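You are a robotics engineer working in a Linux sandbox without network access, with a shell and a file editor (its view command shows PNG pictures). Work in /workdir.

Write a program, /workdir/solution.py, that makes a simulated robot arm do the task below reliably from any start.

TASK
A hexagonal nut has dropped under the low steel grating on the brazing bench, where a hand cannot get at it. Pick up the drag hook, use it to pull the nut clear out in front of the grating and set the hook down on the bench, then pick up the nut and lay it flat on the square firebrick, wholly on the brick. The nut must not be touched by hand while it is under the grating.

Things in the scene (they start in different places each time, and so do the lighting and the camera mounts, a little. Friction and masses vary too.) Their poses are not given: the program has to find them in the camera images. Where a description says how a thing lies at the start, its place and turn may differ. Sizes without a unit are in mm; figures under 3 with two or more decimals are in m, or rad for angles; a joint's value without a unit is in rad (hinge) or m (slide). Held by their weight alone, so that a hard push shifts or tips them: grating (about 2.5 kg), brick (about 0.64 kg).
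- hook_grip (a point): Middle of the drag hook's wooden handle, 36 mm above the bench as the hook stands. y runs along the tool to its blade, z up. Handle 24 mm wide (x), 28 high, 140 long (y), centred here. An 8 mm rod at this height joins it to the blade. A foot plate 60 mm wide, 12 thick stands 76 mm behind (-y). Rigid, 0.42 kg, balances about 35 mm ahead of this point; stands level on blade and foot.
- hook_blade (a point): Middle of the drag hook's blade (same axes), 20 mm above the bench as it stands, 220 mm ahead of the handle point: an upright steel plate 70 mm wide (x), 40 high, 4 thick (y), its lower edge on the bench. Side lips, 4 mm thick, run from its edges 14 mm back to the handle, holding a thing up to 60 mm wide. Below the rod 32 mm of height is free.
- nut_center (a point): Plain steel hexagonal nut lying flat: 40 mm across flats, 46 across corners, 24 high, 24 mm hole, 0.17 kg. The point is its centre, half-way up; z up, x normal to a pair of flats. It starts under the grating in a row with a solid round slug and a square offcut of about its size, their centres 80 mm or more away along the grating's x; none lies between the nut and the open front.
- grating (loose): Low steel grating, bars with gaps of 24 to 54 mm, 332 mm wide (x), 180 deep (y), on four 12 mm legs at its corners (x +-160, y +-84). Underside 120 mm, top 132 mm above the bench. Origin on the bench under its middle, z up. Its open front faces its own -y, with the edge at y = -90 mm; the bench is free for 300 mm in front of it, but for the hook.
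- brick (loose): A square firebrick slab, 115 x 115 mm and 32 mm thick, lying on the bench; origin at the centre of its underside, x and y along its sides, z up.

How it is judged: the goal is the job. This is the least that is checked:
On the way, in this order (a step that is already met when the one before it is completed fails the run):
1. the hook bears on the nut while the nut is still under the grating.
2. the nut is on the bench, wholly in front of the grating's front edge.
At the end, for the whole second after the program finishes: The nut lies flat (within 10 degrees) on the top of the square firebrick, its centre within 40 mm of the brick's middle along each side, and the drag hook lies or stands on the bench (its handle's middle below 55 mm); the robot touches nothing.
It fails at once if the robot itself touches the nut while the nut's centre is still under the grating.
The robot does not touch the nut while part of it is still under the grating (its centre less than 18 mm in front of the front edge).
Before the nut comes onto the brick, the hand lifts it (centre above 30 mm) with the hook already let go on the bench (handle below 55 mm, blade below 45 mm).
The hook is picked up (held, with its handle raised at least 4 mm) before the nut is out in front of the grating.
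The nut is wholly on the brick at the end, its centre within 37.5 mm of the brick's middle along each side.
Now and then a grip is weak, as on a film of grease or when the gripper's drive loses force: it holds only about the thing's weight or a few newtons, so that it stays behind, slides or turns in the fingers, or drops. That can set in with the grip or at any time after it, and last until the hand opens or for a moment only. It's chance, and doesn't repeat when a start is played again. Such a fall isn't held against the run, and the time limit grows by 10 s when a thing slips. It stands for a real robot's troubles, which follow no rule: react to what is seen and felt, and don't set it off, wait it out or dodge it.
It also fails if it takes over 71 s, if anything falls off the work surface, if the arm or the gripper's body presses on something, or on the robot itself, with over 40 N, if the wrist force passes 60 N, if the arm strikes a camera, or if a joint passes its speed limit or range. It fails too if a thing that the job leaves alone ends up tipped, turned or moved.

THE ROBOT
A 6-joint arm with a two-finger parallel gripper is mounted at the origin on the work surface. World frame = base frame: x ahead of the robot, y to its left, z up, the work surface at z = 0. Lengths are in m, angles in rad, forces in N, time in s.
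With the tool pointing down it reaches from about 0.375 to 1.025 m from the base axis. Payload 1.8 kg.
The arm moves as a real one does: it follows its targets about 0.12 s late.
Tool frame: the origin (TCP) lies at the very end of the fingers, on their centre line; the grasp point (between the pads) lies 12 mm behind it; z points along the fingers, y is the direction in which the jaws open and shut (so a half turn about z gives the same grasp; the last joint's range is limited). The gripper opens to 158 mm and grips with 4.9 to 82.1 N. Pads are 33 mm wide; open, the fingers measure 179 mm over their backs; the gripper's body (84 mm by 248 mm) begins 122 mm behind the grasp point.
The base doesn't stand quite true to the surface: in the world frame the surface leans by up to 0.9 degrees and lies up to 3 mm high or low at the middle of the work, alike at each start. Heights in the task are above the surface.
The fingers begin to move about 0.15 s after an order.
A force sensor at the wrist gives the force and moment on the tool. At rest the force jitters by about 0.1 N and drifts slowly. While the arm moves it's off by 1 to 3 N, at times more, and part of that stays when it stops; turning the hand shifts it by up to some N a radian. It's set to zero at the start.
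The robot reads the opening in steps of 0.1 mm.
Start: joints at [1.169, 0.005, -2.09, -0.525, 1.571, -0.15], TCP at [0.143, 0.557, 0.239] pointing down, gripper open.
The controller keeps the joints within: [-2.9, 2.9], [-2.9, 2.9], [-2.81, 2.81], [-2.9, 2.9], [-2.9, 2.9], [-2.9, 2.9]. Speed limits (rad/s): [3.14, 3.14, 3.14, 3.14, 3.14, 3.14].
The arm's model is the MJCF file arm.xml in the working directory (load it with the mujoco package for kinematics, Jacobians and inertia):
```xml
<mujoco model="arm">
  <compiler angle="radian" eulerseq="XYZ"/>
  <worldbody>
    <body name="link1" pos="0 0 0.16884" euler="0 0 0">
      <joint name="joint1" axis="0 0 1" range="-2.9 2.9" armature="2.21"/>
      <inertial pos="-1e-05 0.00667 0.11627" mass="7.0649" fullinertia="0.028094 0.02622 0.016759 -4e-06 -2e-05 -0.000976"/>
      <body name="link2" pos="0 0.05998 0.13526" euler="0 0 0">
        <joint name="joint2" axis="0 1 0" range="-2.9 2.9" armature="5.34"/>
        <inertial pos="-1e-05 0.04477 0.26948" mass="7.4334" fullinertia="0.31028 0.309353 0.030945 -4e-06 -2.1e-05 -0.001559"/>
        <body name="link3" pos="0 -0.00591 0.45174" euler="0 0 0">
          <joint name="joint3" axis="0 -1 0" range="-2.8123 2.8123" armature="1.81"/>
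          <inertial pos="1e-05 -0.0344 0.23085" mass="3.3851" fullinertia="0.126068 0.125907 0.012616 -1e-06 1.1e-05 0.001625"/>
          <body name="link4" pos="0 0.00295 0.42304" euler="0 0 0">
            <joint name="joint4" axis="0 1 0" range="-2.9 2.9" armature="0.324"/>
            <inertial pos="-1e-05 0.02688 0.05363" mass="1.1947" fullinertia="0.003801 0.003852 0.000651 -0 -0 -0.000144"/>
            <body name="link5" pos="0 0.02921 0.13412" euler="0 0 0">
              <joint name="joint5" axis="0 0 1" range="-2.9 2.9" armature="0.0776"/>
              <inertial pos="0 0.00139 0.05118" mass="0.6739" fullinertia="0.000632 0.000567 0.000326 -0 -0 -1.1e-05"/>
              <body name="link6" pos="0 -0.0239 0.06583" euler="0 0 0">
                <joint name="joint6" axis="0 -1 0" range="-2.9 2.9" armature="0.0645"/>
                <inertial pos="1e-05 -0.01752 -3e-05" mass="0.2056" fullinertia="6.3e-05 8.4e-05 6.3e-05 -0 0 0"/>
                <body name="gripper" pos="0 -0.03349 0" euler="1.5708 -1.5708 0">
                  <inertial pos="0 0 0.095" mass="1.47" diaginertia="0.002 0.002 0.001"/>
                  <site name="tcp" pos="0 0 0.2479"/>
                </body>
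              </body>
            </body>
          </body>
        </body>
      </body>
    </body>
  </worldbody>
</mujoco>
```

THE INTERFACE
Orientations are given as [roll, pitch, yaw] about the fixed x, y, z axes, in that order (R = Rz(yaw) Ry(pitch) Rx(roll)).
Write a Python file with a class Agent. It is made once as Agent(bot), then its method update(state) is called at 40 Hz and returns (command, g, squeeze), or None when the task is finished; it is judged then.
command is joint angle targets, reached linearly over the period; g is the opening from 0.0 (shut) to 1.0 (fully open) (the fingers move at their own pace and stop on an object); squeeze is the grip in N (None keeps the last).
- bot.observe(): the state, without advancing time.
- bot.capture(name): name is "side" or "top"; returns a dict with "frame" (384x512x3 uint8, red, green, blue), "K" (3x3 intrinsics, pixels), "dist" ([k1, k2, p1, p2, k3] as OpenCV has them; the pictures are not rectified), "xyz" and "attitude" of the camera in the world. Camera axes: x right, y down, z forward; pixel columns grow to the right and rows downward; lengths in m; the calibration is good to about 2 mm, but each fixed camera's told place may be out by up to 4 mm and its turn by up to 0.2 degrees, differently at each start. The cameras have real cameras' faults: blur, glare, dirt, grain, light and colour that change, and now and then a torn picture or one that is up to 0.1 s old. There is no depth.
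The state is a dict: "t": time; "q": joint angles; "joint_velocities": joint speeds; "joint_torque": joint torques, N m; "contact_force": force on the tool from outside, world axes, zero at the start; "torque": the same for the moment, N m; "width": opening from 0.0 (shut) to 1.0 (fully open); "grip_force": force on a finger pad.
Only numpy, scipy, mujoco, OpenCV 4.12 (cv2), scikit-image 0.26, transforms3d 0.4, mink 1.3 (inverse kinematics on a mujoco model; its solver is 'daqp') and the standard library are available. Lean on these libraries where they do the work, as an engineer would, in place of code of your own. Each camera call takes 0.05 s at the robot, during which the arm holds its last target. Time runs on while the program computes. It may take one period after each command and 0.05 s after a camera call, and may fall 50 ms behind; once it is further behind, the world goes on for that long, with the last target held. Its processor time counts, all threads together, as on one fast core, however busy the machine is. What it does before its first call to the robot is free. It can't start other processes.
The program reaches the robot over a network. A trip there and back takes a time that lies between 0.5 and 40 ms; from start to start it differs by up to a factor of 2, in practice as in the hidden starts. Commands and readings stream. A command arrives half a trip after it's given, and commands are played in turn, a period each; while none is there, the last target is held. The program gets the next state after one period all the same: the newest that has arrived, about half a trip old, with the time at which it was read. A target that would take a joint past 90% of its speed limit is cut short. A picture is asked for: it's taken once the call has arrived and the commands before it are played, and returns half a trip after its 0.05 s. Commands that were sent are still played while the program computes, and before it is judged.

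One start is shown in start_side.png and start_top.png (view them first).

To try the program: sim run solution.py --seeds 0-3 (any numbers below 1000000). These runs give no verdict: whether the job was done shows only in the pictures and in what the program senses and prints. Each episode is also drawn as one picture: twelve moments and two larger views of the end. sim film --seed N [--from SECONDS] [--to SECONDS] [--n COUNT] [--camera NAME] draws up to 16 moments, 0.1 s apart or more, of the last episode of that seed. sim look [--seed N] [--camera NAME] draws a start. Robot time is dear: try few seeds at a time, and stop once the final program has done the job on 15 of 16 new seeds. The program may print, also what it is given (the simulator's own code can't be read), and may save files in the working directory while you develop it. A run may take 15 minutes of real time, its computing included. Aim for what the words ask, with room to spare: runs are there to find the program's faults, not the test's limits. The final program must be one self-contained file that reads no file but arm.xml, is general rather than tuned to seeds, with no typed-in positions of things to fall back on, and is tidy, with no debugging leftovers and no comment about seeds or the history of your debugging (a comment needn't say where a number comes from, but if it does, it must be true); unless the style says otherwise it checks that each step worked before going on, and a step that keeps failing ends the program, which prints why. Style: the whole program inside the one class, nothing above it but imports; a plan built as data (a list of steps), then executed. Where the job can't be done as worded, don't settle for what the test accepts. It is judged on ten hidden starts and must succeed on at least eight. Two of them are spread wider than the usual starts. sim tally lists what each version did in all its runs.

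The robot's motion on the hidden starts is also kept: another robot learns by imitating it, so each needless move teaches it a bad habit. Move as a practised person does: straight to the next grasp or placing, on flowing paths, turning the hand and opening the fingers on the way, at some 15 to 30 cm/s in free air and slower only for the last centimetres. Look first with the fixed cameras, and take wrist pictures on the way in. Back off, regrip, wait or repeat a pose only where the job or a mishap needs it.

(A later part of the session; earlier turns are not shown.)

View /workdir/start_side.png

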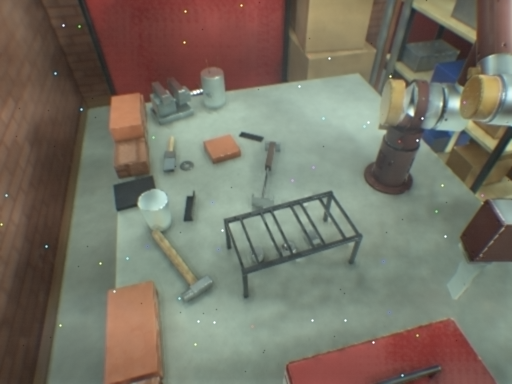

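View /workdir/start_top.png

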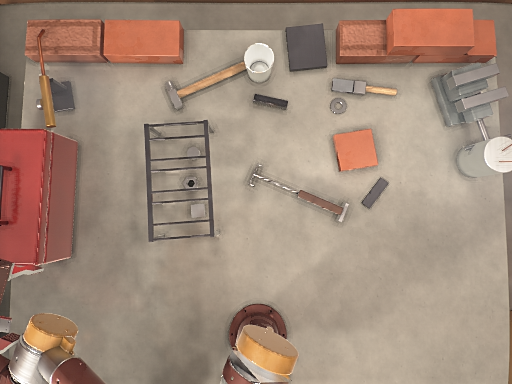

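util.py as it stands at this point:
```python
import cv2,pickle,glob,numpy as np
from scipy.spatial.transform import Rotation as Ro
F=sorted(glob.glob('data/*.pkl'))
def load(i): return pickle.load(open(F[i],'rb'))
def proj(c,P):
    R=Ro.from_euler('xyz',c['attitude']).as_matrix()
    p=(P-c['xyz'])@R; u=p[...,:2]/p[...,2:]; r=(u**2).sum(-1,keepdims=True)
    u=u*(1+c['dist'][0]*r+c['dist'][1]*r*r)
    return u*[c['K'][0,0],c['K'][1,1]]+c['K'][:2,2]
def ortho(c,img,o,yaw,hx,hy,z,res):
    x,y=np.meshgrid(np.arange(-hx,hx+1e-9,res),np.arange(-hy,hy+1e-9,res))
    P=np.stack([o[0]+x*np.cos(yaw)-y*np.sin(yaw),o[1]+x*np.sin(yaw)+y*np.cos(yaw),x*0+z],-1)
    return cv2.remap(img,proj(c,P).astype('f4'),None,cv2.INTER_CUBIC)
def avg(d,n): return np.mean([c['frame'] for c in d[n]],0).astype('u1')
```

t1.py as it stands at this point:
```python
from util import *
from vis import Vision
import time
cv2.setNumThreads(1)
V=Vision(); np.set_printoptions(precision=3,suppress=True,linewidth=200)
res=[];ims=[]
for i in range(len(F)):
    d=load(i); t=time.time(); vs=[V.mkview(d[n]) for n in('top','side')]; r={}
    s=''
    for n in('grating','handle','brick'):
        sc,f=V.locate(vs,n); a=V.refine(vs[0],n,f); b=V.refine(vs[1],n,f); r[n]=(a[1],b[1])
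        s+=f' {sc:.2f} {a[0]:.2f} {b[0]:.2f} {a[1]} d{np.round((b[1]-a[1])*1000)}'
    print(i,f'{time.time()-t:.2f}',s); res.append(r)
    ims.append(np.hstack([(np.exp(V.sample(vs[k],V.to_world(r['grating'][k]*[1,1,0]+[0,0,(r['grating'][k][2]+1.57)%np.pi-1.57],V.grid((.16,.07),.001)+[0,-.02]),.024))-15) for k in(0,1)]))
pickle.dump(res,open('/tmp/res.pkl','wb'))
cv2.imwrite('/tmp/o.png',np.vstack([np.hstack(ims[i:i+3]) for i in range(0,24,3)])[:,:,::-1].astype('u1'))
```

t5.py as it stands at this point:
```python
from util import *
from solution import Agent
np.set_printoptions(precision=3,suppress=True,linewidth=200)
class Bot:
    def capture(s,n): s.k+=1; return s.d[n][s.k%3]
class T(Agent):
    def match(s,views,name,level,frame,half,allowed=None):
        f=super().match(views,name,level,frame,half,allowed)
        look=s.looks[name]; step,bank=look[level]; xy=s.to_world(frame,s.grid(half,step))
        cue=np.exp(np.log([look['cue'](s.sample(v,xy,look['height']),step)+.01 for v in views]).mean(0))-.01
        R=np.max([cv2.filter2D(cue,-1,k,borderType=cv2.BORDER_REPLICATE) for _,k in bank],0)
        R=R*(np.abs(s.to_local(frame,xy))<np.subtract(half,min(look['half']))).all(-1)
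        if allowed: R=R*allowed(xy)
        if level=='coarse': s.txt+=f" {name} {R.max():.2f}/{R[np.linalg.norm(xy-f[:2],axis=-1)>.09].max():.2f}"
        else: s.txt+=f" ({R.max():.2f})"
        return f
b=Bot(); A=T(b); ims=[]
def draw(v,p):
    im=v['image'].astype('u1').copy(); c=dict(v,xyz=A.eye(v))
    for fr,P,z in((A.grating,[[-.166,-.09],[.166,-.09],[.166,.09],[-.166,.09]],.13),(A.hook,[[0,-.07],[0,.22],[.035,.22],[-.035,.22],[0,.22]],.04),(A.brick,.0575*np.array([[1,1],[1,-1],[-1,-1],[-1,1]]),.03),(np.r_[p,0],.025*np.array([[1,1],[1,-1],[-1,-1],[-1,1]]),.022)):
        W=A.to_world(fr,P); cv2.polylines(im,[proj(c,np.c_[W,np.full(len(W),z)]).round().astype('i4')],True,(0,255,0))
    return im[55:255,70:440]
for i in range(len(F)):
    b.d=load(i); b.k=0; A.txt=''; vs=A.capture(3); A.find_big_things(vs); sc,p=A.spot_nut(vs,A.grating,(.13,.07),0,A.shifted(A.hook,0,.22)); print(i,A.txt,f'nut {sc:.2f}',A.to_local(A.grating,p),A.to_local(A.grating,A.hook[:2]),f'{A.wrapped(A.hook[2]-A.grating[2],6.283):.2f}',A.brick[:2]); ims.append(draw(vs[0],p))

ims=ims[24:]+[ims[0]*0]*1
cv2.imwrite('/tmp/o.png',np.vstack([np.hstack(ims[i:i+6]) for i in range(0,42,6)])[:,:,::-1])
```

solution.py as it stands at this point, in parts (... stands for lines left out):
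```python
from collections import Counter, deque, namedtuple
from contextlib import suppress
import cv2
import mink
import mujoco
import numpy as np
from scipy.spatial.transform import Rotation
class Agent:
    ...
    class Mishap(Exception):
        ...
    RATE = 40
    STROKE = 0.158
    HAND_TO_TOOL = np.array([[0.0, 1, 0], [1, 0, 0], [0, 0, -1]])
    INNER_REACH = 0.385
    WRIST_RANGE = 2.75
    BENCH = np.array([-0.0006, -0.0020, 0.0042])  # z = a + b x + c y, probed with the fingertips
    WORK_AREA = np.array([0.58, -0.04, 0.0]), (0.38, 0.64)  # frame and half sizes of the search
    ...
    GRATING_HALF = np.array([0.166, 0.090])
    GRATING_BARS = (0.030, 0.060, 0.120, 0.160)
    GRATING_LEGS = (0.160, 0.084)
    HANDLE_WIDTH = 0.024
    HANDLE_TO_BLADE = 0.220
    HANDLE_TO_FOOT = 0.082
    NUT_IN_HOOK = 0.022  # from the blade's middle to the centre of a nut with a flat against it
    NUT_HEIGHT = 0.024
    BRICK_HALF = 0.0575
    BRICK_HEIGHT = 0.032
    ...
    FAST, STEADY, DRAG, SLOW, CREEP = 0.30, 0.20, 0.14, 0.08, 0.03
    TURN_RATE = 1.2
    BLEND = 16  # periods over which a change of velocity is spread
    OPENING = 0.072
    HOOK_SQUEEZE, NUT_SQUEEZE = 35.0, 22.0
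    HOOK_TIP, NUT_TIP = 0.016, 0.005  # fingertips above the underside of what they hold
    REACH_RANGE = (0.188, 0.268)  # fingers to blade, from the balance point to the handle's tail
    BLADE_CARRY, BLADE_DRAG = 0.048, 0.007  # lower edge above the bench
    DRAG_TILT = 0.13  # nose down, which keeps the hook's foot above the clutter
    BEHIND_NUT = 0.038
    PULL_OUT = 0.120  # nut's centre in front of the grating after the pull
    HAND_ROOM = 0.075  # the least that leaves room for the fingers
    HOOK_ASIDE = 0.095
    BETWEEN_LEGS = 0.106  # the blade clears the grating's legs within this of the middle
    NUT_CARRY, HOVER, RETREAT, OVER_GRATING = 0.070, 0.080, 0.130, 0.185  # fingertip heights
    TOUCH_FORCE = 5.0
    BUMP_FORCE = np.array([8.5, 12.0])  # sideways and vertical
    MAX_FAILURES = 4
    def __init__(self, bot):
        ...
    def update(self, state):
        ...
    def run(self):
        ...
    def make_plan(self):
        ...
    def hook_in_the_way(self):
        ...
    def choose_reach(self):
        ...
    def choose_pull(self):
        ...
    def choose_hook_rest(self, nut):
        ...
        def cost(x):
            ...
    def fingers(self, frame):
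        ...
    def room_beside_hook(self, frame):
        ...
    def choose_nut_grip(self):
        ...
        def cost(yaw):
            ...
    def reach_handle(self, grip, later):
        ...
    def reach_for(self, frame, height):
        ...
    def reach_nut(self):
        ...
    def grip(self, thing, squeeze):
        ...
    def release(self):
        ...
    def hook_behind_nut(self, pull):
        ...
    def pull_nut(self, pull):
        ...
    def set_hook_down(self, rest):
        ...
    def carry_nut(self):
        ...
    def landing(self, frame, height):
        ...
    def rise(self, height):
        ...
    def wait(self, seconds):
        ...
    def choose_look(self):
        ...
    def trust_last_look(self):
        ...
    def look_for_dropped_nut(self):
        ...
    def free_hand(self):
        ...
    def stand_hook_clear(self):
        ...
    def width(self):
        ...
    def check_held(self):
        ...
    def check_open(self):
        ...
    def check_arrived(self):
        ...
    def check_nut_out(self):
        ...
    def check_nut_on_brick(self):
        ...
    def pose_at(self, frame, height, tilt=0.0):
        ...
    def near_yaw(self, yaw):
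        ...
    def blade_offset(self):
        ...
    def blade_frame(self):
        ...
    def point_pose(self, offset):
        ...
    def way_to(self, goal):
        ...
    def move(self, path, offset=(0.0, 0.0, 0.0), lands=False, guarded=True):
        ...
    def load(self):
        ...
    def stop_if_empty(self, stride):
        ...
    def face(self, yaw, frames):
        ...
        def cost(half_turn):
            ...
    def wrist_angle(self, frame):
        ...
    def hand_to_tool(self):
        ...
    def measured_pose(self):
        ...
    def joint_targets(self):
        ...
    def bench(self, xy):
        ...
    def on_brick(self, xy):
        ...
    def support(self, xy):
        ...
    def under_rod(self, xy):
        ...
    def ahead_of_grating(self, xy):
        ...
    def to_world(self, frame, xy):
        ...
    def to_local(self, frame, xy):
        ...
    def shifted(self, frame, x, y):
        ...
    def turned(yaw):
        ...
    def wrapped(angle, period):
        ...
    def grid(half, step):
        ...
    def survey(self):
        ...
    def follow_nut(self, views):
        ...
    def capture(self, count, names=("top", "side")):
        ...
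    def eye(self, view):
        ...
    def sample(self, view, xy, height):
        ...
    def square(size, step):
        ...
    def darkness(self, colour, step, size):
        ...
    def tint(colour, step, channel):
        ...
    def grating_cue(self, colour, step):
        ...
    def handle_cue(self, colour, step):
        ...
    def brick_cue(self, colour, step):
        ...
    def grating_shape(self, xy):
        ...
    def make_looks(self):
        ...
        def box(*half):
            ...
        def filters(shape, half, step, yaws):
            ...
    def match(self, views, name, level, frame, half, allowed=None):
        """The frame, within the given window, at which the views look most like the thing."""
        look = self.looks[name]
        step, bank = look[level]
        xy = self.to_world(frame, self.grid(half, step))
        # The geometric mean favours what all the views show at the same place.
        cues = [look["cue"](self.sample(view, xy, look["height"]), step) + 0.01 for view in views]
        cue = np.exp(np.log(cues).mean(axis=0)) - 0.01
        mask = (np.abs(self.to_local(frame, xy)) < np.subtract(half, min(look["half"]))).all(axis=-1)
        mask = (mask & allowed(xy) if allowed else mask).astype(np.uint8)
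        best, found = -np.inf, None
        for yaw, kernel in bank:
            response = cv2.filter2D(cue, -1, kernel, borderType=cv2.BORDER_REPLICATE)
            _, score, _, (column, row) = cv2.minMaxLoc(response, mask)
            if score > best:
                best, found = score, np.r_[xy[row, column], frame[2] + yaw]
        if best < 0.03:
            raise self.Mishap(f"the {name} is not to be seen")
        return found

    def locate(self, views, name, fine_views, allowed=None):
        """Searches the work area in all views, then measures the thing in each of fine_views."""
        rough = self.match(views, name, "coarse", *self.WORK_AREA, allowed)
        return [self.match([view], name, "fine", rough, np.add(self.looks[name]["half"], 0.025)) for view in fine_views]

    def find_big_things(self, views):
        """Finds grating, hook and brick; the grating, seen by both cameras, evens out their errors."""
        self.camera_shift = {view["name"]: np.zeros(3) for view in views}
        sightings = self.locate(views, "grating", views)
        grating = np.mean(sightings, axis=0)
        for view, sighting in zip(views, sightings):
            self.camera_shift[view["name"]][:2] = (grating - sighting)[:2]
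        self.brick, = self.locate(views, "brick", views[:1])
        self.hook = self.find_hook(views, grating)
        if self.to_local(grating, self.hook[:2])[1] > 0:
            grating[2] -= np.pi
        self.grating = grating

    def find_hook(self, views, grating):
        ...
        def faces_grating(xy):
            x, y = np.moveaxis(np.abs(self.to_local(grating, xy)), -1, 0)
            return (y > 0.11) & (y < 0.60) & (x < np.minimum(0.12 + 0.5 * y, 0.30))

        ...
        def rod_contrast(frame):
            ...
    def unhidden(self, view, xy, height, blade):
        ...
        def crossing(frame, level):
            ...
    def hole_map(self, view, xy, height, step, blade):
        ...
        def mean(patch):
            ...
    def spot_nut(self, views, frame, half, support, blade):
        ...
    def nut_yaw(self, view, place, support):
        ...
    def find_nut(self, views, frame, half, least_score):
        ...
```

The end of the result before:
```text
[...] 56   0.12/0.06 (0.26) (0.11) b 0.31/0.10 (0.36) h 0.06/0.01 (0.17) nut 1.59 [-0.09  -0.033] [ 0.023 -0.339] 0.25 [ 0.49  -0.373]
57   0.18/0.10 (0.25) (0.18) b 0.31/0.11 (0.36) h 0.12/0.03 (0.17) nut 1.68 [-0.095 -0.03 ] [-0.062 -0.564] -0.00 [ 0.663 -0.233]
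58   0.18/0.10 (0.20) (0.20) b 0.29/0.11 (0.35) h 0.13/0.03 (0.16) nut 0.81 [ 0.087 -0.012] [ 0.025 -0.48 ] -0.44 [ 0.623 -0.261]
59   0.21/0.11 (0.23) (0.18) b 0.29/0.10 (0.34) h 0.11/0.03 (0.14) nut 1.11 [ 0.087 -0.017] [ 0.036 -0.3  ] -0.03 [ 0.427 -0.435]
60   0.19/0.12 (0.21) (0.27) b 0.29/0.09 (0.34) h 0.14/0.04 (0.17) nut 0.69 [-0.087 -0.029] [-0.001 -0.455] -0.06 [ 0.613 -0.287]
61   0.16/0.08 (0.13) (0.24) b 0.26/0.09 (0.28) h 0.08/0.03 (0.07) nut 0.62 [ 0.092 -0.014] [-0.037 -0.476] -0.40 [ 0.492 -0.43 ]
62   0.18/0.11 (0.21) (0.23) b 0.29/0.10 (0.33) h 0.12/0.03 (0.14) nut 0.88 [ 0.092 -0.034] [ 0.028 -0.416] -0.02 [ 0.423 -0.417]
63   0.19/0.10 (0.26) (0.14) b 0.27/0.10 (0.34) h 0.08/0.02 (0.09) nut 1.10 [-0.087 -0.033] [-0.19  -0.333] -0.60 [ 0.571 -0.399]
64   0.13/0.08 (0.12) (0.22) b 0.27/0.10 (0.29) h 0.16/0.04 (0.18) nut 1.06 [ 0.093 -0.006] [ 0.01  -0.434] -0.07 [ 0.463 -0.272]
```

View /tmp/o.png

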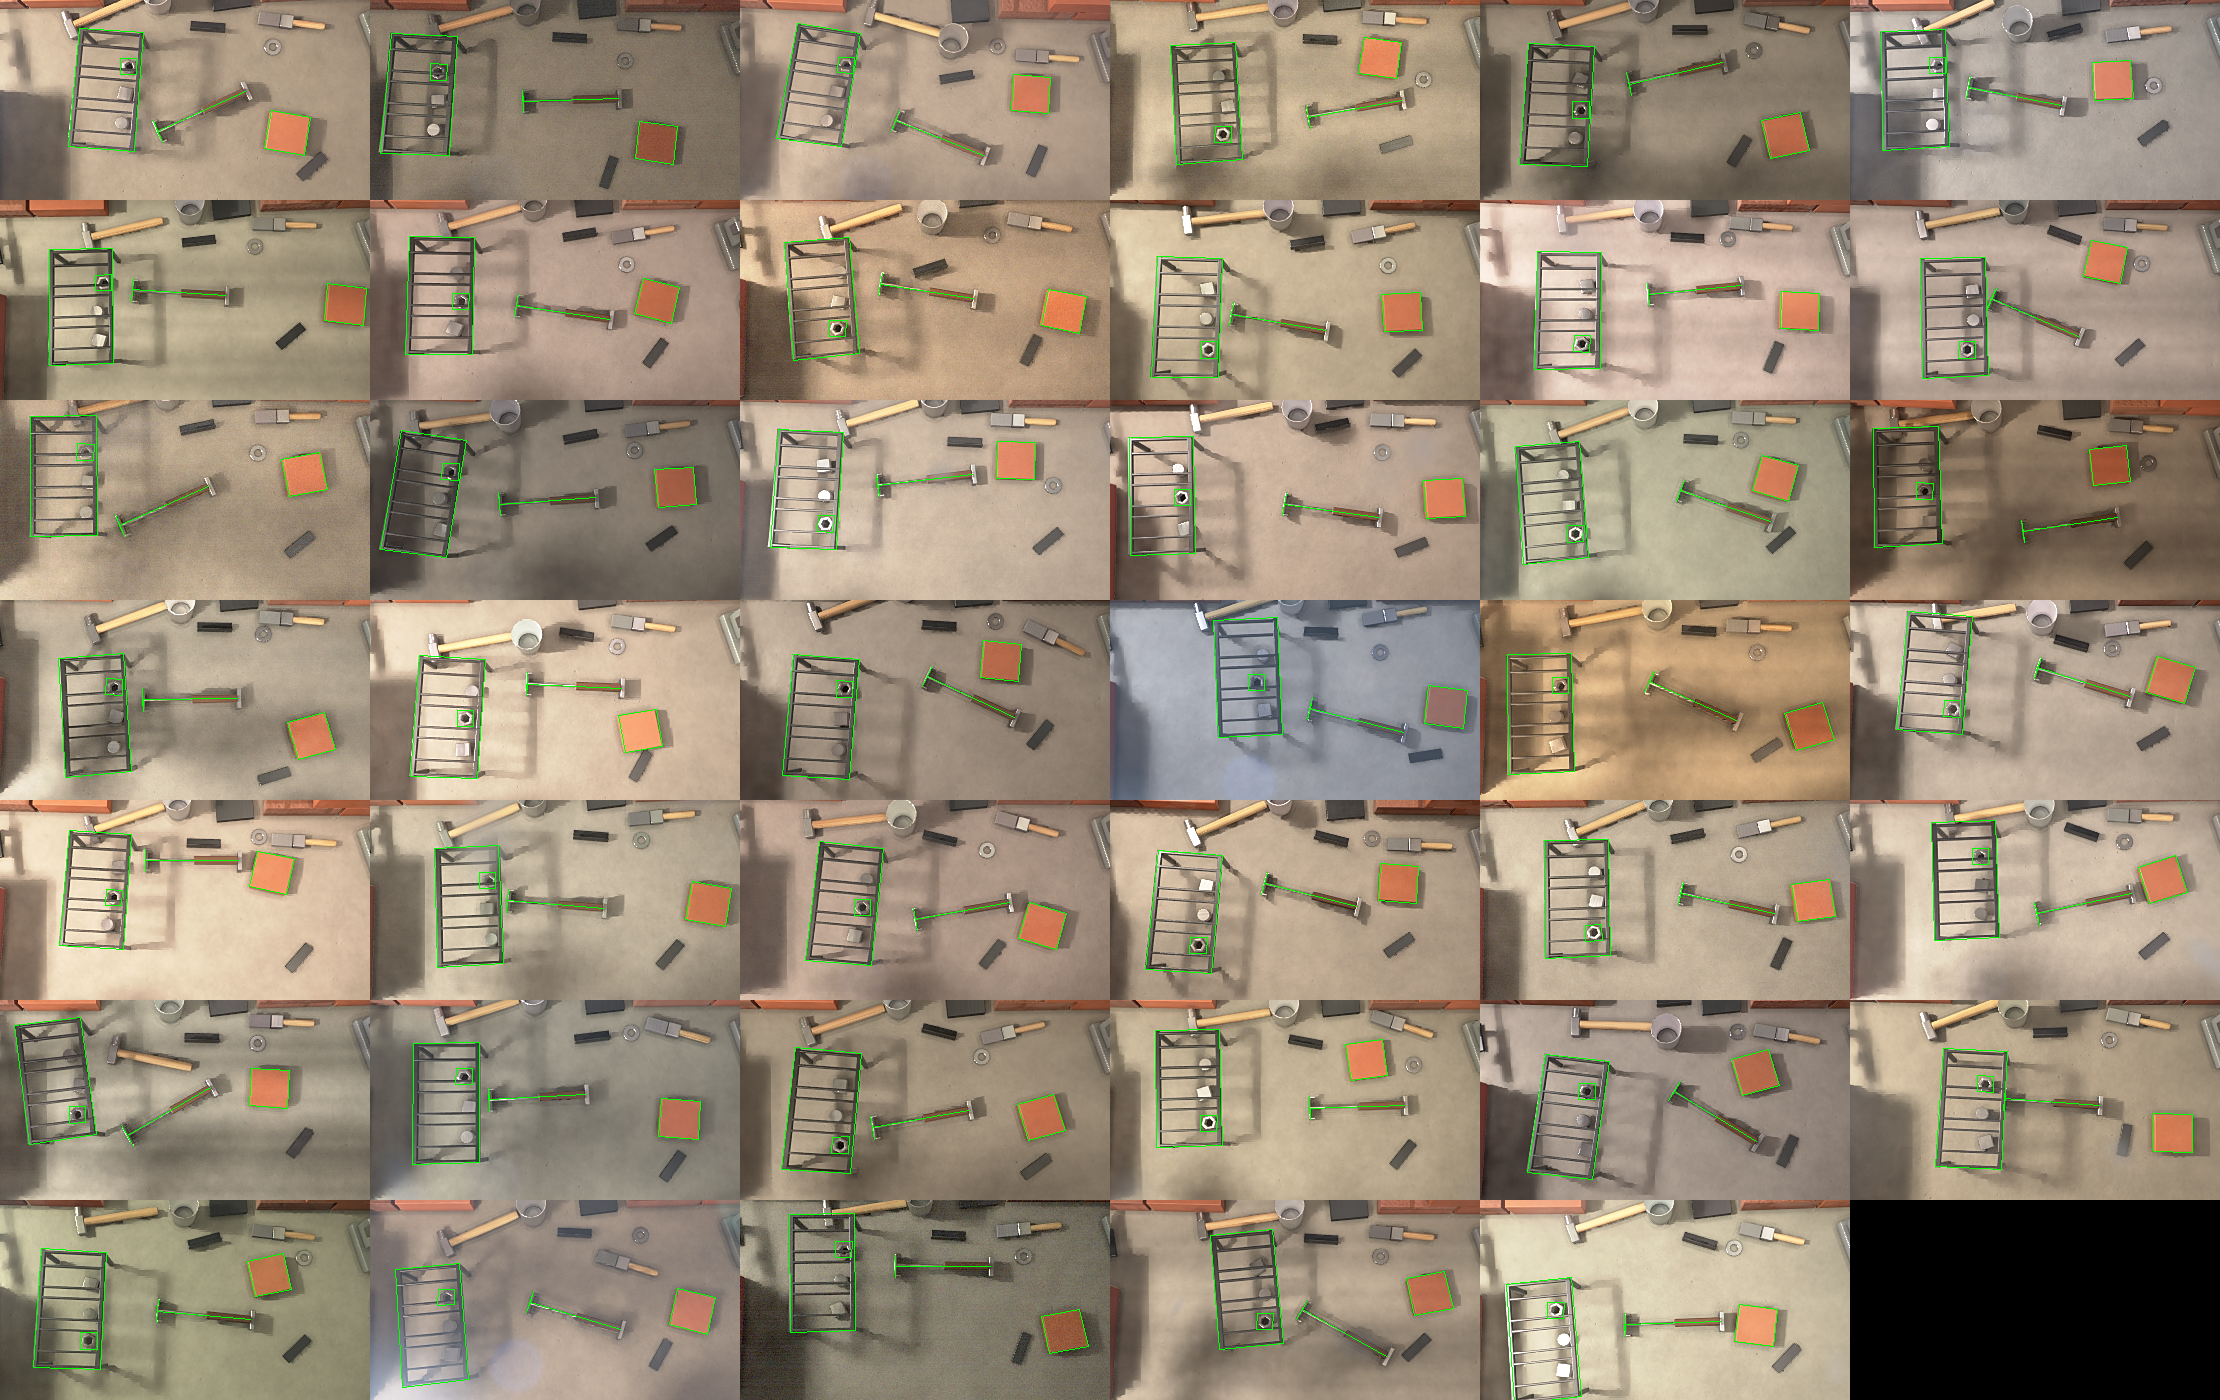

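```bash
cd /workdir; python - <<'E'
s=open('solution.py').read()
def rep(a,b):
    global s
    assert s.count(a)==1,(s.count(a),a); s=s.replace(a,b)
def sub(a,z,b):
    global s
    i=s.index(a); j=s.index(z,i); s=s[:i]+b+s[j:]
rep('''"""The frame, within the given window, at which the views look most like the thing."""''','''"""Scores and frames, best first, of the few places in a window that look most like the thing."""''')
sub("        mask = (np.abs(self.to_local(frame, xy))","    def find_big_things",'''        responses = np.array([cv2.filter2D(cue, -1, kernel, borderType=cv2.BORDER_REPLICATE) for _, kernel in bank])
        scores = responses.max(axis=0)
        scores *= (np.abs(self.to_local(frame, xy)) < np.subtract(half, min(look["half"]))).all(axis=-1)
        if allowed:
            scores *= allowed(xy)
        found = []
        for _ in range(3):
            _, score, _, (column, row) = cv2.minMaxLoc(scores)
            yaw, _ = bank[responses[:, row, column].argmax()]
            found.append((score, np.r_[xy[row, column], frame[2] + yaw]))
            scores *= np.linalg.norm(xy - xy[row, column], axis=-1) > 0.08
        return found

    def locate(self, views, name, fine_views, allowed=None):
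        """The thing's frame in each of fine_views, whose close look decides among the likely places."""
        candidates = self.match(views, name, "coarse", *self.WORK_AREA, allowed)
        window = np.add(self.looks[name]["half"], 0.025)
        best, found = 0.07, None
        for rough_score, rough in candidates:
            if rough_score >= 0.6 * candidates[0][0]:
                scores, frames = zip(*(self.match([view], name, "fine", rough, window)[0] for view in fine_views))
                if rough_score + np.mean(scores) > best:
                    best, found = rough_score + np.mean(scores), frames
        if found is None:
            raise self.Mishap(f"the {name} is not to be seen")
        return found

''')
rep("(y < 0.60)","(y < 0.70)")
open('solution.py','w').write(s)
E
cp /dev/null /tmp/x; cat > t7.py <<'E'
from util import *
from solution import Agent
import time,re
np.set_printoptions(precision=3,suppress=True,linewidth=200)
class Bot:
    def capture(s,n): s.k+=1; return s.d[n][s.k%3]
class T(Agent):
    def match(s,views,name,level,*a):
        f=super().match(views,name,level,*a)
        s.txt+=(f" {name[0]} "+'/'.join(f'{x[0]:.2f}' for x in f[:2])) if level=='coarse' else f" ({f[0][0]:.2f})"
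        return f
b=Bot(); A=T(b)
for i in range(len(F)):
    b.d=load(i); b.k=0; A.txt=''; t=time.time(); vs=A.capture(3); A.find_big_things(vs); n=A.find_nut(vs,A.grating,(.13,.07),.3)
    print(i,f'{time.time()-t:.2f}',A.txt,A.to_local(A.grating,n[:2]),A.to_local(A.grating,A.hook[:2]),f'{A.wrapped(A.hook[2]-A.grating[2],6.283):.2f}',A.brick[:2])
E
python t7.py; awk 'length>120' solution.py
```

```text
0 0.68  g 0.21/0.10 (0.24) (0.17) b 0.28/0.10 (0.32) h 0.12/0.04 (0.15) [ 0.086 -0.021] [ 0.003 -0.36 ] 0.06 [ 0.595 -0.394]
1 0.75  g 0.14/0.09 (0.17) (0.20) (0.14) (0.16) b 0.32/0.10 (0.37) h 0.10/0.03 (0.10) [ 0.002 -0.033] [ 0.096 -0.316] 0.20 [ 0.522 -0.397]
2 0.77  g 0.19/0.12 (0.19) (0.21) (0.17) (0.19) b 0.28/0.10 (0.33) h 0.10/0.04 (0.13) [ 0.002 -0.021] [-0.007 -0.536] -0.27 [ 0.405 -0.382]
3 0.66  g 0.20/0.12 (0.25) (0.25) b 0.30/0.09 (0.33) h 0.14/0.06 (0.17) [ 0.089 -0.021] [-0.    -0.355] -0.16 [ 0.63 -0.33]
4 0.69  g 0.20/0.11 (0.18) (0.27) b 0.20/0.07 (0.26) h 0.10/0.04 (0.12) [-0.005 -0.008] [-0.013 -0.437] 0.21 [ 0.528 -0.395]
5 0.64  g 0.19/0.09 (0.15) (0.25) b 0.29/0.11 (0.33) h 0.10/0.04 (0.12) [-0.091 -0.01 ] [ 0.153 -0.388] -0.21 [ 0.418 -0.36 ]
6 0.63  g 0.25/0.14 (0.29) (0.24) b 0.30/0.10 (0.35) h 0.07/0.03 (0.10) [-0.088 -0.039] [-0.009 -0.513] 0.14 [ 0.41  -0.397]
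7 0.62  g 0.21/0.11 (0.23) (0.24) b 0.31/0.09 (0.36) h 0.14/0.05 (0.17) [ 0.087 -0.027] [ 0.064 -0.352] -0.24 [ 0.57  -0.373]
8 0.67  g 0.17/0.09 (0.16) (0.25) b 0.20/0.07 (0.16) h 0.14/0.05 (0.16) [-0.087 -0.011] [-0.045 -0.337] 0.17 [ 0.458 -0.395]
9 0.68  g 0.21/0.10 (0.25) (0.19) b 0.26/0.10 (0.31) h 0.13/0.05 (0.16) [-0.006 -0.025] [-0.041 -0.416] 0.27 [ 0.468 -0.374]
10 0.66  g 0.14/0.08 (0.25) (0.11) b 0.31/0.09 (0.38) h 0.11/0.04 (0.16) [ 0.09  -0.037] [ 0.032 -0.32 ] 0.14 [ 0.606 -0.366]
11 0.74  g 0.09/0.06 (0.11) (0.17) (0.09) (0.16) (0.09) (0.15) b 0.18/0.06 (0.13) h 0.08/0.03 (0.07) [ 0.091 -0.029] [ 0.052 -0.467] -0.14 [ 0.436 -0.455]
12 0.59  g 0.20/0.12 (0.24) (0.26) b 0.28/0.09 (0.33) h 0.06/0.02 (0.09) [-0.09  -0.031] [ 0.125 -0.372] 0.50 [ 0.608 -0.235]
13 0.68  g 0.14/0.08 (0.13) (0.23) b 0.26/0.08 (0.29) h 0.13/0.04 (0.15) [-0.092 -0.009] [ 0.026 -0.398] 0.38 [ 0.543 -0.341]
14 0.61  g 0.18/0.11 (0.18) (0.27) b 0.30/0.08 (0.35) h 0.08/0.03 (0.11) [ 0.001 -0.021] [ 0.057 -0.423] -0.12 [ 0.499 -0.302]
15 0.68  g 0.22/0.14 (0.20) (0.27) (0.19) (0.23) b 0.31/0.09 (0.39) h 0.07/0.03 (0.16) [ 0.002 -0.009] [ 0.038 -0.412] 0.07 [ 0.457 -0.375]
16 0.66  g 0.16/0.11 (0.21) (0.26) (0.20) (0.23) b 0.29/0.10 (0.33) h 0.13/0.04 (0.15) [-0.087 -0.039] [-0.015 -0.391] 0.58 [ 0.493 -0.315]
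17 0.60  g 0.21/0.10 (0.29) (0.18) b 0.28/0.10 (0.31) h 0.09/0.03 (0.11) [-0.004 -0.032] [-0.087 -0.366] -0.43 [ 0.627 -0.228]
18 0.62  g 0.21/0.12 (0.24) (0.23) b 0.23/0.06 (0.22) h 0.13/0.05 (0.16) [ 0.094 -0.012] [ 0.059 -0.311] 0.10 [ 0.494 -0.399]
19 0.67  g 0.17/0.10 (0.21) (0.22) b 0.31/0.10 (0.34) h 0.10/0.04 (0.13) [-0.005 -0.008] [-0.129 -0.501] -0.34 [ 0.508 -0.31 ]
20 0.65  g 0.15/0.09 (0.13) (0.22) b 0.31/0.08 (0.36) h 0.14/0.05 (0.16) [-0.088 -0.007] [-0.031 -0.408] 0.17 [ 0.55  -0.325]
21 0.59  g 0.11/0.06 (0.22) (0.19) b 0.31/0.09 (0.37) h 0.13/0.04 (0.16) [ 0.096 -0.017] [-0.027 -0.357] -0.07 [ 0.569 -0.309]
22 0.59  g 0.20/0.12 (0.22) (0.25) b 0.27/0.10 (0.31) h 0.09/0.03 (0.11) [ 0.    -0.022] [-0.04  -0.387] -0.15 [ 0.404 -0.429]
23 0.56  g 0.16/0.09 (0.16) (0.22) b 0.33/0.08 (0.37) h 0.12/0.04 (0.15) [-0.001 -0.031] [-0.035 -0.511] -0.41 [ 0.61 -0.24]
24 0.60  g 0.18/0.10 (0.24) (0.18) b 0.20/0.08 (0.32) h 0.04/0.04 (0.13) (0.02) [ 0.089 -0.033] [ 0.    -0.334] 0.50 [ 0.427 -0.305]
25 0.75  g 0.14/0.09 (0.15) (0.24) (0.14) (0.20) b 0.31/0.10 (0.34) h 0.12/0.04 (0.14) [ 0.085 -0.012] [ 0.022 -0.493] 0.08 [ 0.415 -0.327]
26 0.69  g 0.20/0.12 (0.21) (0.20) b 0.29/0.10 (0.33) h 0.12/0.04 (0.14) [ 0.09  -0.039] [-0.114 -0.434] -0.24 [ 0.581 -0.348]
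27 0.66  g 0.14/0.08 (0.22) (0.15) b 0.29/0.09 (0.32) h 0.11/0.04 (0.15) [-0.088 -0.021] [-0.028 -0.503] 0.12 [ 0.66  -0.268]
28 0.75  g 0.13/0.09 (0.20) (0.16) (0.18) (0.13) b 0.31/0.10 (0.37) h 0.12/0.04 (0.16) [-0.004 -0.037] [ 0.135 -0.394] 0.26 [ 0.425 -0.362]
29 0.67  g 0.14/0.07 (0.18) (0.17) b 0.32/0.09 (0.35) h 0.12/0.04 (0.15) [ 0.088 -0.033] [-0.039 -0.343] -0.24 [ 0.595 -0.243]
30 0.62  g 0.21/0.10 (0.27) (0.24) b 0.32/0.12 (0.38) h 0.14/0.05 (0.17) [ 0.087 -0.036] [ 0.035 -0.35 ] -0.10 [ 0.52  -0.488]
31 0.65  g 0.22/0.12 (0.25) (0.23) b 0.26/0.08 (0.33) h 0.09/0.03 (0.14) [-0.003 -0.029] [-0.051 -0.419] -0.15 [ 0.532 -0.337]
32 0.67  g 0.21/0.12 (0.18) (0.26) b 0.28/0.10 (0.31) h 0.11/0.05 (0.14) [-0.086 -0.01 ] [-0.017 -0.369] -0.25 [ 0.478 -0.412]
33 0.66  g 0.17/0.09 (0.19) (0.23) b 0.30/0.10 (0.35) h 0.14/0.05 (0.17) [-0.092 -0.036] [-0.017 -0.319] -0.16 [ 0.503 -0.338]
34 0.62  g 0.15/0.08 (0.24) (0.26) b 0.26/0.07 (0.29) h 0.10/0.04 (0.12) [-0.094 -0.014] [ 0.076 -0.439] 0.09 [ 0.515 -0.434]
35 0.73  g 0.17/0.10 (0.24) (0.21) b 0.31/0.10 (0.35) h 0.11/0.04 (0.13) [-0.094 -0.015] [-0.037 -0.294] -0.45 [ 0.659 -0.239]
36 0.66  g 0.15/0.08 (0.20) (0.20) b 0.28/0.08 (0.32) h 0.09/0.03 (0.12) [ 0.09 -0.03] [-0.052 -0.338] 0.39 [ 0.598 -0.375]
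37 0.67  g 0.16/0.09 (0.15) (0.20) b 0.29/0.12 (0.36) h 0.11/0.04 (0.15) [ 0.088 -0.027] [ 0.053 -0.409] 0.21 [ 0.565 -0.375]
38 0.67  g 0.11/0.06 (0.14) (0.12) b 0.27/0.06 (0.32) h 0.08/0.04 (0.10) [-0.088 -0.026] [ 0.068 -0.398] 0.16 [ 0.658 -0.262]
39 0.76  g 0.10/0.06 (0.16) (0.24) (0.14) (0.21) b 0.27/0.09 (0.31) h 0.12/0.04 (0.15) [ 0.005 -0.018] [-0.065 -0.553] -0.17 [ 0.513 -0.44 ]
40 0.66  g 0.15/0.09 (0.21) (0.18) b 0.32/0.12 (0.39) h 0.11/0.04 (0.16) [-0.09  -0.033] [-0.08  -0.567] -0.44 [ 0.589 -0.347]
41 0.65  g 0.16/0.08 (0.15) (0.24) b 0.32/0.08 (0.37) h 0.10/0.04 (0.13) [ 0.001 -0.016] [-0.118 -0.531] 0.10 [ 0.655 -0.242]
42 0.77  g 0.18/0.11 (0.26) (0.14) (0.23) (0.13) b 0.30/0.12 (0.35) h 0.11/0.04 (0.16) [ 0.091 -0.037] [ 0.028 -0.345] -0.07 [ 0.416 -0.377]
43 0.66  g 0.16/0.09 (0.21) (0.21) b 0.24/0.11 (0.23) h 0.11/0.04 (0.14) [ 0.003 -0.021] [ 0.119 -0.423] 0.01 [ 0.421 -0.276]
44 0.67  g 0.23/0.12 (0.23) (0.25) b 0.29/0.09 (0.34) h 0.09/0.03 (0.11) [ 0.094 -0.032] [ 0.067 -0.486] -0.38 [ 0.633 -0.237]
45 0.63  g 0.21/0.12 (0.26) (0.27) b 0.25/0.08 (0.26) h 0.09/0.04 (0.10) [ 0.002 -0.012] [-0.155 -0.384] -0.30 [ 0.493 -0.447]
46 0.67  g 0.12/0.06 (0.14) (0.19) b 0.26/0.10 (0.30) h 0.12/0.04 (0.15) [ 0.091 -0.024] [-0.007 -0.497] -0.46 [ 0.434 -0.423]
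47 0.67  g 0.19/0.11 (0.22) (0.23) b 0.29/0.10 (0.34) h 0.14/0.05 (0.17) [-0.088 -0.029] [ 0.001 -0.493] -0.24 [ 0.595 -0.4  ]
48 0.67  g 0.19/0.09 (0.26) (0.16) b 0.25/0.09 (0.27) h 0.11/0.04 (0.14) [-0.006 -0.027] [ 0.126 -0.341] 0.06 [ 0.64 -0.27]
49 0.70  g 0.23/0.12 (0.26) (0.20) b 0.30/0.10 (0.35) h 0.10/0.04 (0.13) [ 0.086 -0.032] [-0.01  -0.313] -0.13 [ 0.507 -0.452]
50 0.85  g 0.13/0.10 (0.27) (0.22) (0.22) (0.19) (0.23) (0.18) b 0.27/0.10 (0.34) h 0.08/0.03 (0.11) [ 0.003 -0.029] [ 0.036 -0.406] 0.27 [ 0.445 -0.38 ]
51 0.69  g 0.19/0.11 (0.20) (0.17) b 0.28/0.08 (0.35) h 0.11/0.03 (0.16) [-0.091 -0.018] [ 0.073 -0.422] -0.17 [ 0.61  -0.317]
52 0.69  g 0.21/0.11 (0.23) (0.23) b 0.29/0.12 (0.34) h 0.14/0.05 (0.17) [-0.096 -0.021] [-0.038 -0.507] -0.25 [ 0.511 -0.449]
53 0.69  g 0.16/0.09 (0.28) (0.21) b 0.30/0.11 (0.35) h 0.10/0.03 (0.13) [ 0.09  -0.025] [-0.061 -0.412] 0.17 [ 0.583 -0.375]
54 0.75  g 0.10/0.06 (0.18) (0.19) (0.15) (0.15) b 0.32/0.12 (0.37) h 0.13/0.05 (0.16) [-0.091 -0.018] [-0.095 -0.364] 0.38 [ 0.573 -0.272]
55 0.73  g 0.20/0.11 (0.23) (0.22) b 0.32/0.09 (0.37) h 0.15/0.05 (0.17) [ 0.092 -0.021] [ 0.024 -0.319] 0.03 [ 0.478 -0.375]
56 0.65  g 0.12/0.06 (0.26) (0.11) b 0.31/0.10 (0.36) h 0.06/0.02 (0.17) [-0.09  -0.033] [ 0.023 -0.339] 0.25 [ 0.49  -0.373]
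57 0.69  g 0.18/0.10 (0.25) (0.18) b 0.31/0.11 (0.36) h 0.12/0.04 (0.17) [-0.095 -0.03 ] [-0.062 -0.564] -0.00 [ 0.663 -0.233]
58 0.61  g 0.18/0.10 (0.20) (0.20) b 0.29/0.11 (0.35) h 0.13/0.04 (0.16) [ 0.087 -0.012] [ 0.025 -0.48 ] -0.44 [ 0.623 -0.261]
59 0.58  g 0.21/0.11 (0.23) (0.18) b 0.29/0.10 (0.34) h 0.11/0.04 (0.14) [ 0.087 -0.017] [ 0.036 -0.3  ] -0.03 [ 0.427 -0.435]
60 0.67  g 0.19/0.12 (0.21) (0.27) (0.19) (0.25) b 0.29/0.09 (0.34) h 0.14/0.05 (0.17) [-0.087 -0.029] [-0.001 -0.455] -0.06 [ 0.613 -0.287]
61 0.69  g 0.16/0.08 (0.13) (0.24) b 0.26/0.09 (0.28) h 0.08/0.03 (0.07) [ 0.092 -0.014] [-0.037 -0.476] -0.40 [ 0.492 -0.43 ]
62 0.78  g 0.18/0.11 (0.21) (0.23) (0.19) (0.20) b 0.29/0.10 (0.33) h 0.12/0.04 (0.14) [ 0.092 -0.034] [ 0.028 -0.416] -0.02 [ 0.423 -0.417]
63 0.66  g 0.19/0.10 (0.26) (0.14) b 0.27/0.10 (0.34) h 0.08/0.03 (0.09) [-0.087 -0.033] [-0.19  -0.333] -0.60 [ 0.571 -0.399]
64 0.65  g 0.13/0.08 (0.12) (0.22) b 0.27/0.10 (0.29) h 0.16/0.05 (0.18) [ 0.093 -0.006] [ 0.01  -0.434] -0.07 [ 0.463 -0.272]
```

```bash
cd /workdir; python t7.py | awk -F'[' '{print $2,$3,$4}' > /tmp/a; sed -i 's/np.subtract(half, min(look\["half"\]))/np.subtract(half, look["half"])/' solution.py; python t7.py > /tmp/full; awk -F'[' '{print $2,$3,$4}' /tmp/full | diff - /tmp/a && echo same; sed -n '2p;12p;51p;61p' /tmp/full; sim run solution.py --seeds 205 | grep -v drawn; sim run solution.py --seeds 400-407 | grep -v drawn
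```

```text
same
1 0.74  g 0.14/0.09 (0.17) (0.20) (0.08) (0.12) b 0.32/0.10 (0.37) h 0.10/0.03 (0.10) [ 0.002 -0.033] [ 0.096 -0.316] 0.20 [ 0.522 -0.397]
11 1.05  g 0.09/0.06 (0.11) (0.17) (0.05) (0.09) (0.05) (0.10) b 0.18/0.06 (0.13) h 0.08/0.03 (0.07) [ 0.091 -0.029] [ 0.052 -0.467] -0.14 [ 0.436 -0.455]
50 0.88  g 0.13/0.10 (0.27) (0.22) (0.15) (0.11) (0.14) (0.10) b 0.27/0.10 (0.34) h 0.08/0.03 (0.11) [ 0.003 -0.029] [ 0.036 -0.406] 0.27 [ 0.445 -0.38 ]
60 0.77  g 0.19/0.12 (0.21) (0.27) (0.13) (0.15) b 0.29/0.09 (0.34) h 0.14/0.05 (0.17) [-0.087 -0.029] [-0.001 -0.455] -0.06 [ 0.613 -0.287]
seed 205: ran (18.57 s, 0.29 s of it while the program computed)
  peaks (forces smoothed over 0.04 s; joint_speed as a share of its limit): {'wrist_N': 6.4, 'joint_speed': 0.48}
  printed:
    17.2 s: the nut is on the brick
1 run
seed 400: ran (20.87 s, 0.36 s of it while the program computed)
  peaks (forces smoothed over 0.04 s; joint_speed as a share of its limit): {'wrist_N': 6.23, 'joint_speed': 0.49}
  printed:
    19.5 s: the nut is on the brick
seed 401: ran (19.12 s, 0.36 s of it while the program computed)
  peaks (forces smoothed over 0.04 s; joint_speed as a share of its limit): {'wrist_N': 7.4, 'joint_speed': 0.45}
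  printed:
    17.8 s: the nut is on the brick
seed 402: ran (18.81 s, 0.4 s of it while the program computed)
  peaks (forces smoothed over 0.04 s; joint_speed as a share of its limit): {'wrist_N': 7.05, 'joint_speed': 0.49}
  printed:
    17.5 s: the nut is on the brick
seed 403: ran (20.41 s, 0.33 s of it while the program computed)
  peaks (forces smoothed over 0.04 s; joint_speed as a share of its limit): {'wrist_N': 7.08, 'joint_speed': 0.47}
  printed:
    19.1 s: the nut is on the brick
seed 404: ran (18.72 s, 0.29 s of it while the program computed)
  peaks (forces smoothed over 0.04 s; joint_speed as a share of its limit): {'wrist_N': 6.58, 'joint_speed': 0.47}
  printed:
    17.4 s: the nut is on the brick
seed 405: ran (19.94 s, 0.33 s of it while the program computed)
  peaks (forces smoothed over 0.04 s; joint_speed as a share of its limit): {'wrist_N': 6.97, 'joint_speed': 0.48}
  printed:
    18.6 s: the nut is on the brick
seed 406: ran (18.0 s, 0.38 s of it while the program computed)
  peaks (forces smoothed over 0.04 s; joint_speed as a share of its limit): {'wrist_N': 6.37, 'joint_speed': 0.52}
  printed:
    16.6 s: the nut is on the brick
seed 407: ran (19.6 s, 0.34 s of it while the program computed)
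  peaks (forces smoothed over 0.04 s; joint_speed as a share of its limit): {'wrist_N': 6.53, 'joint_speed': 0.54}
  printed:
    18.2 s: the nut is on the brick
8 run
```

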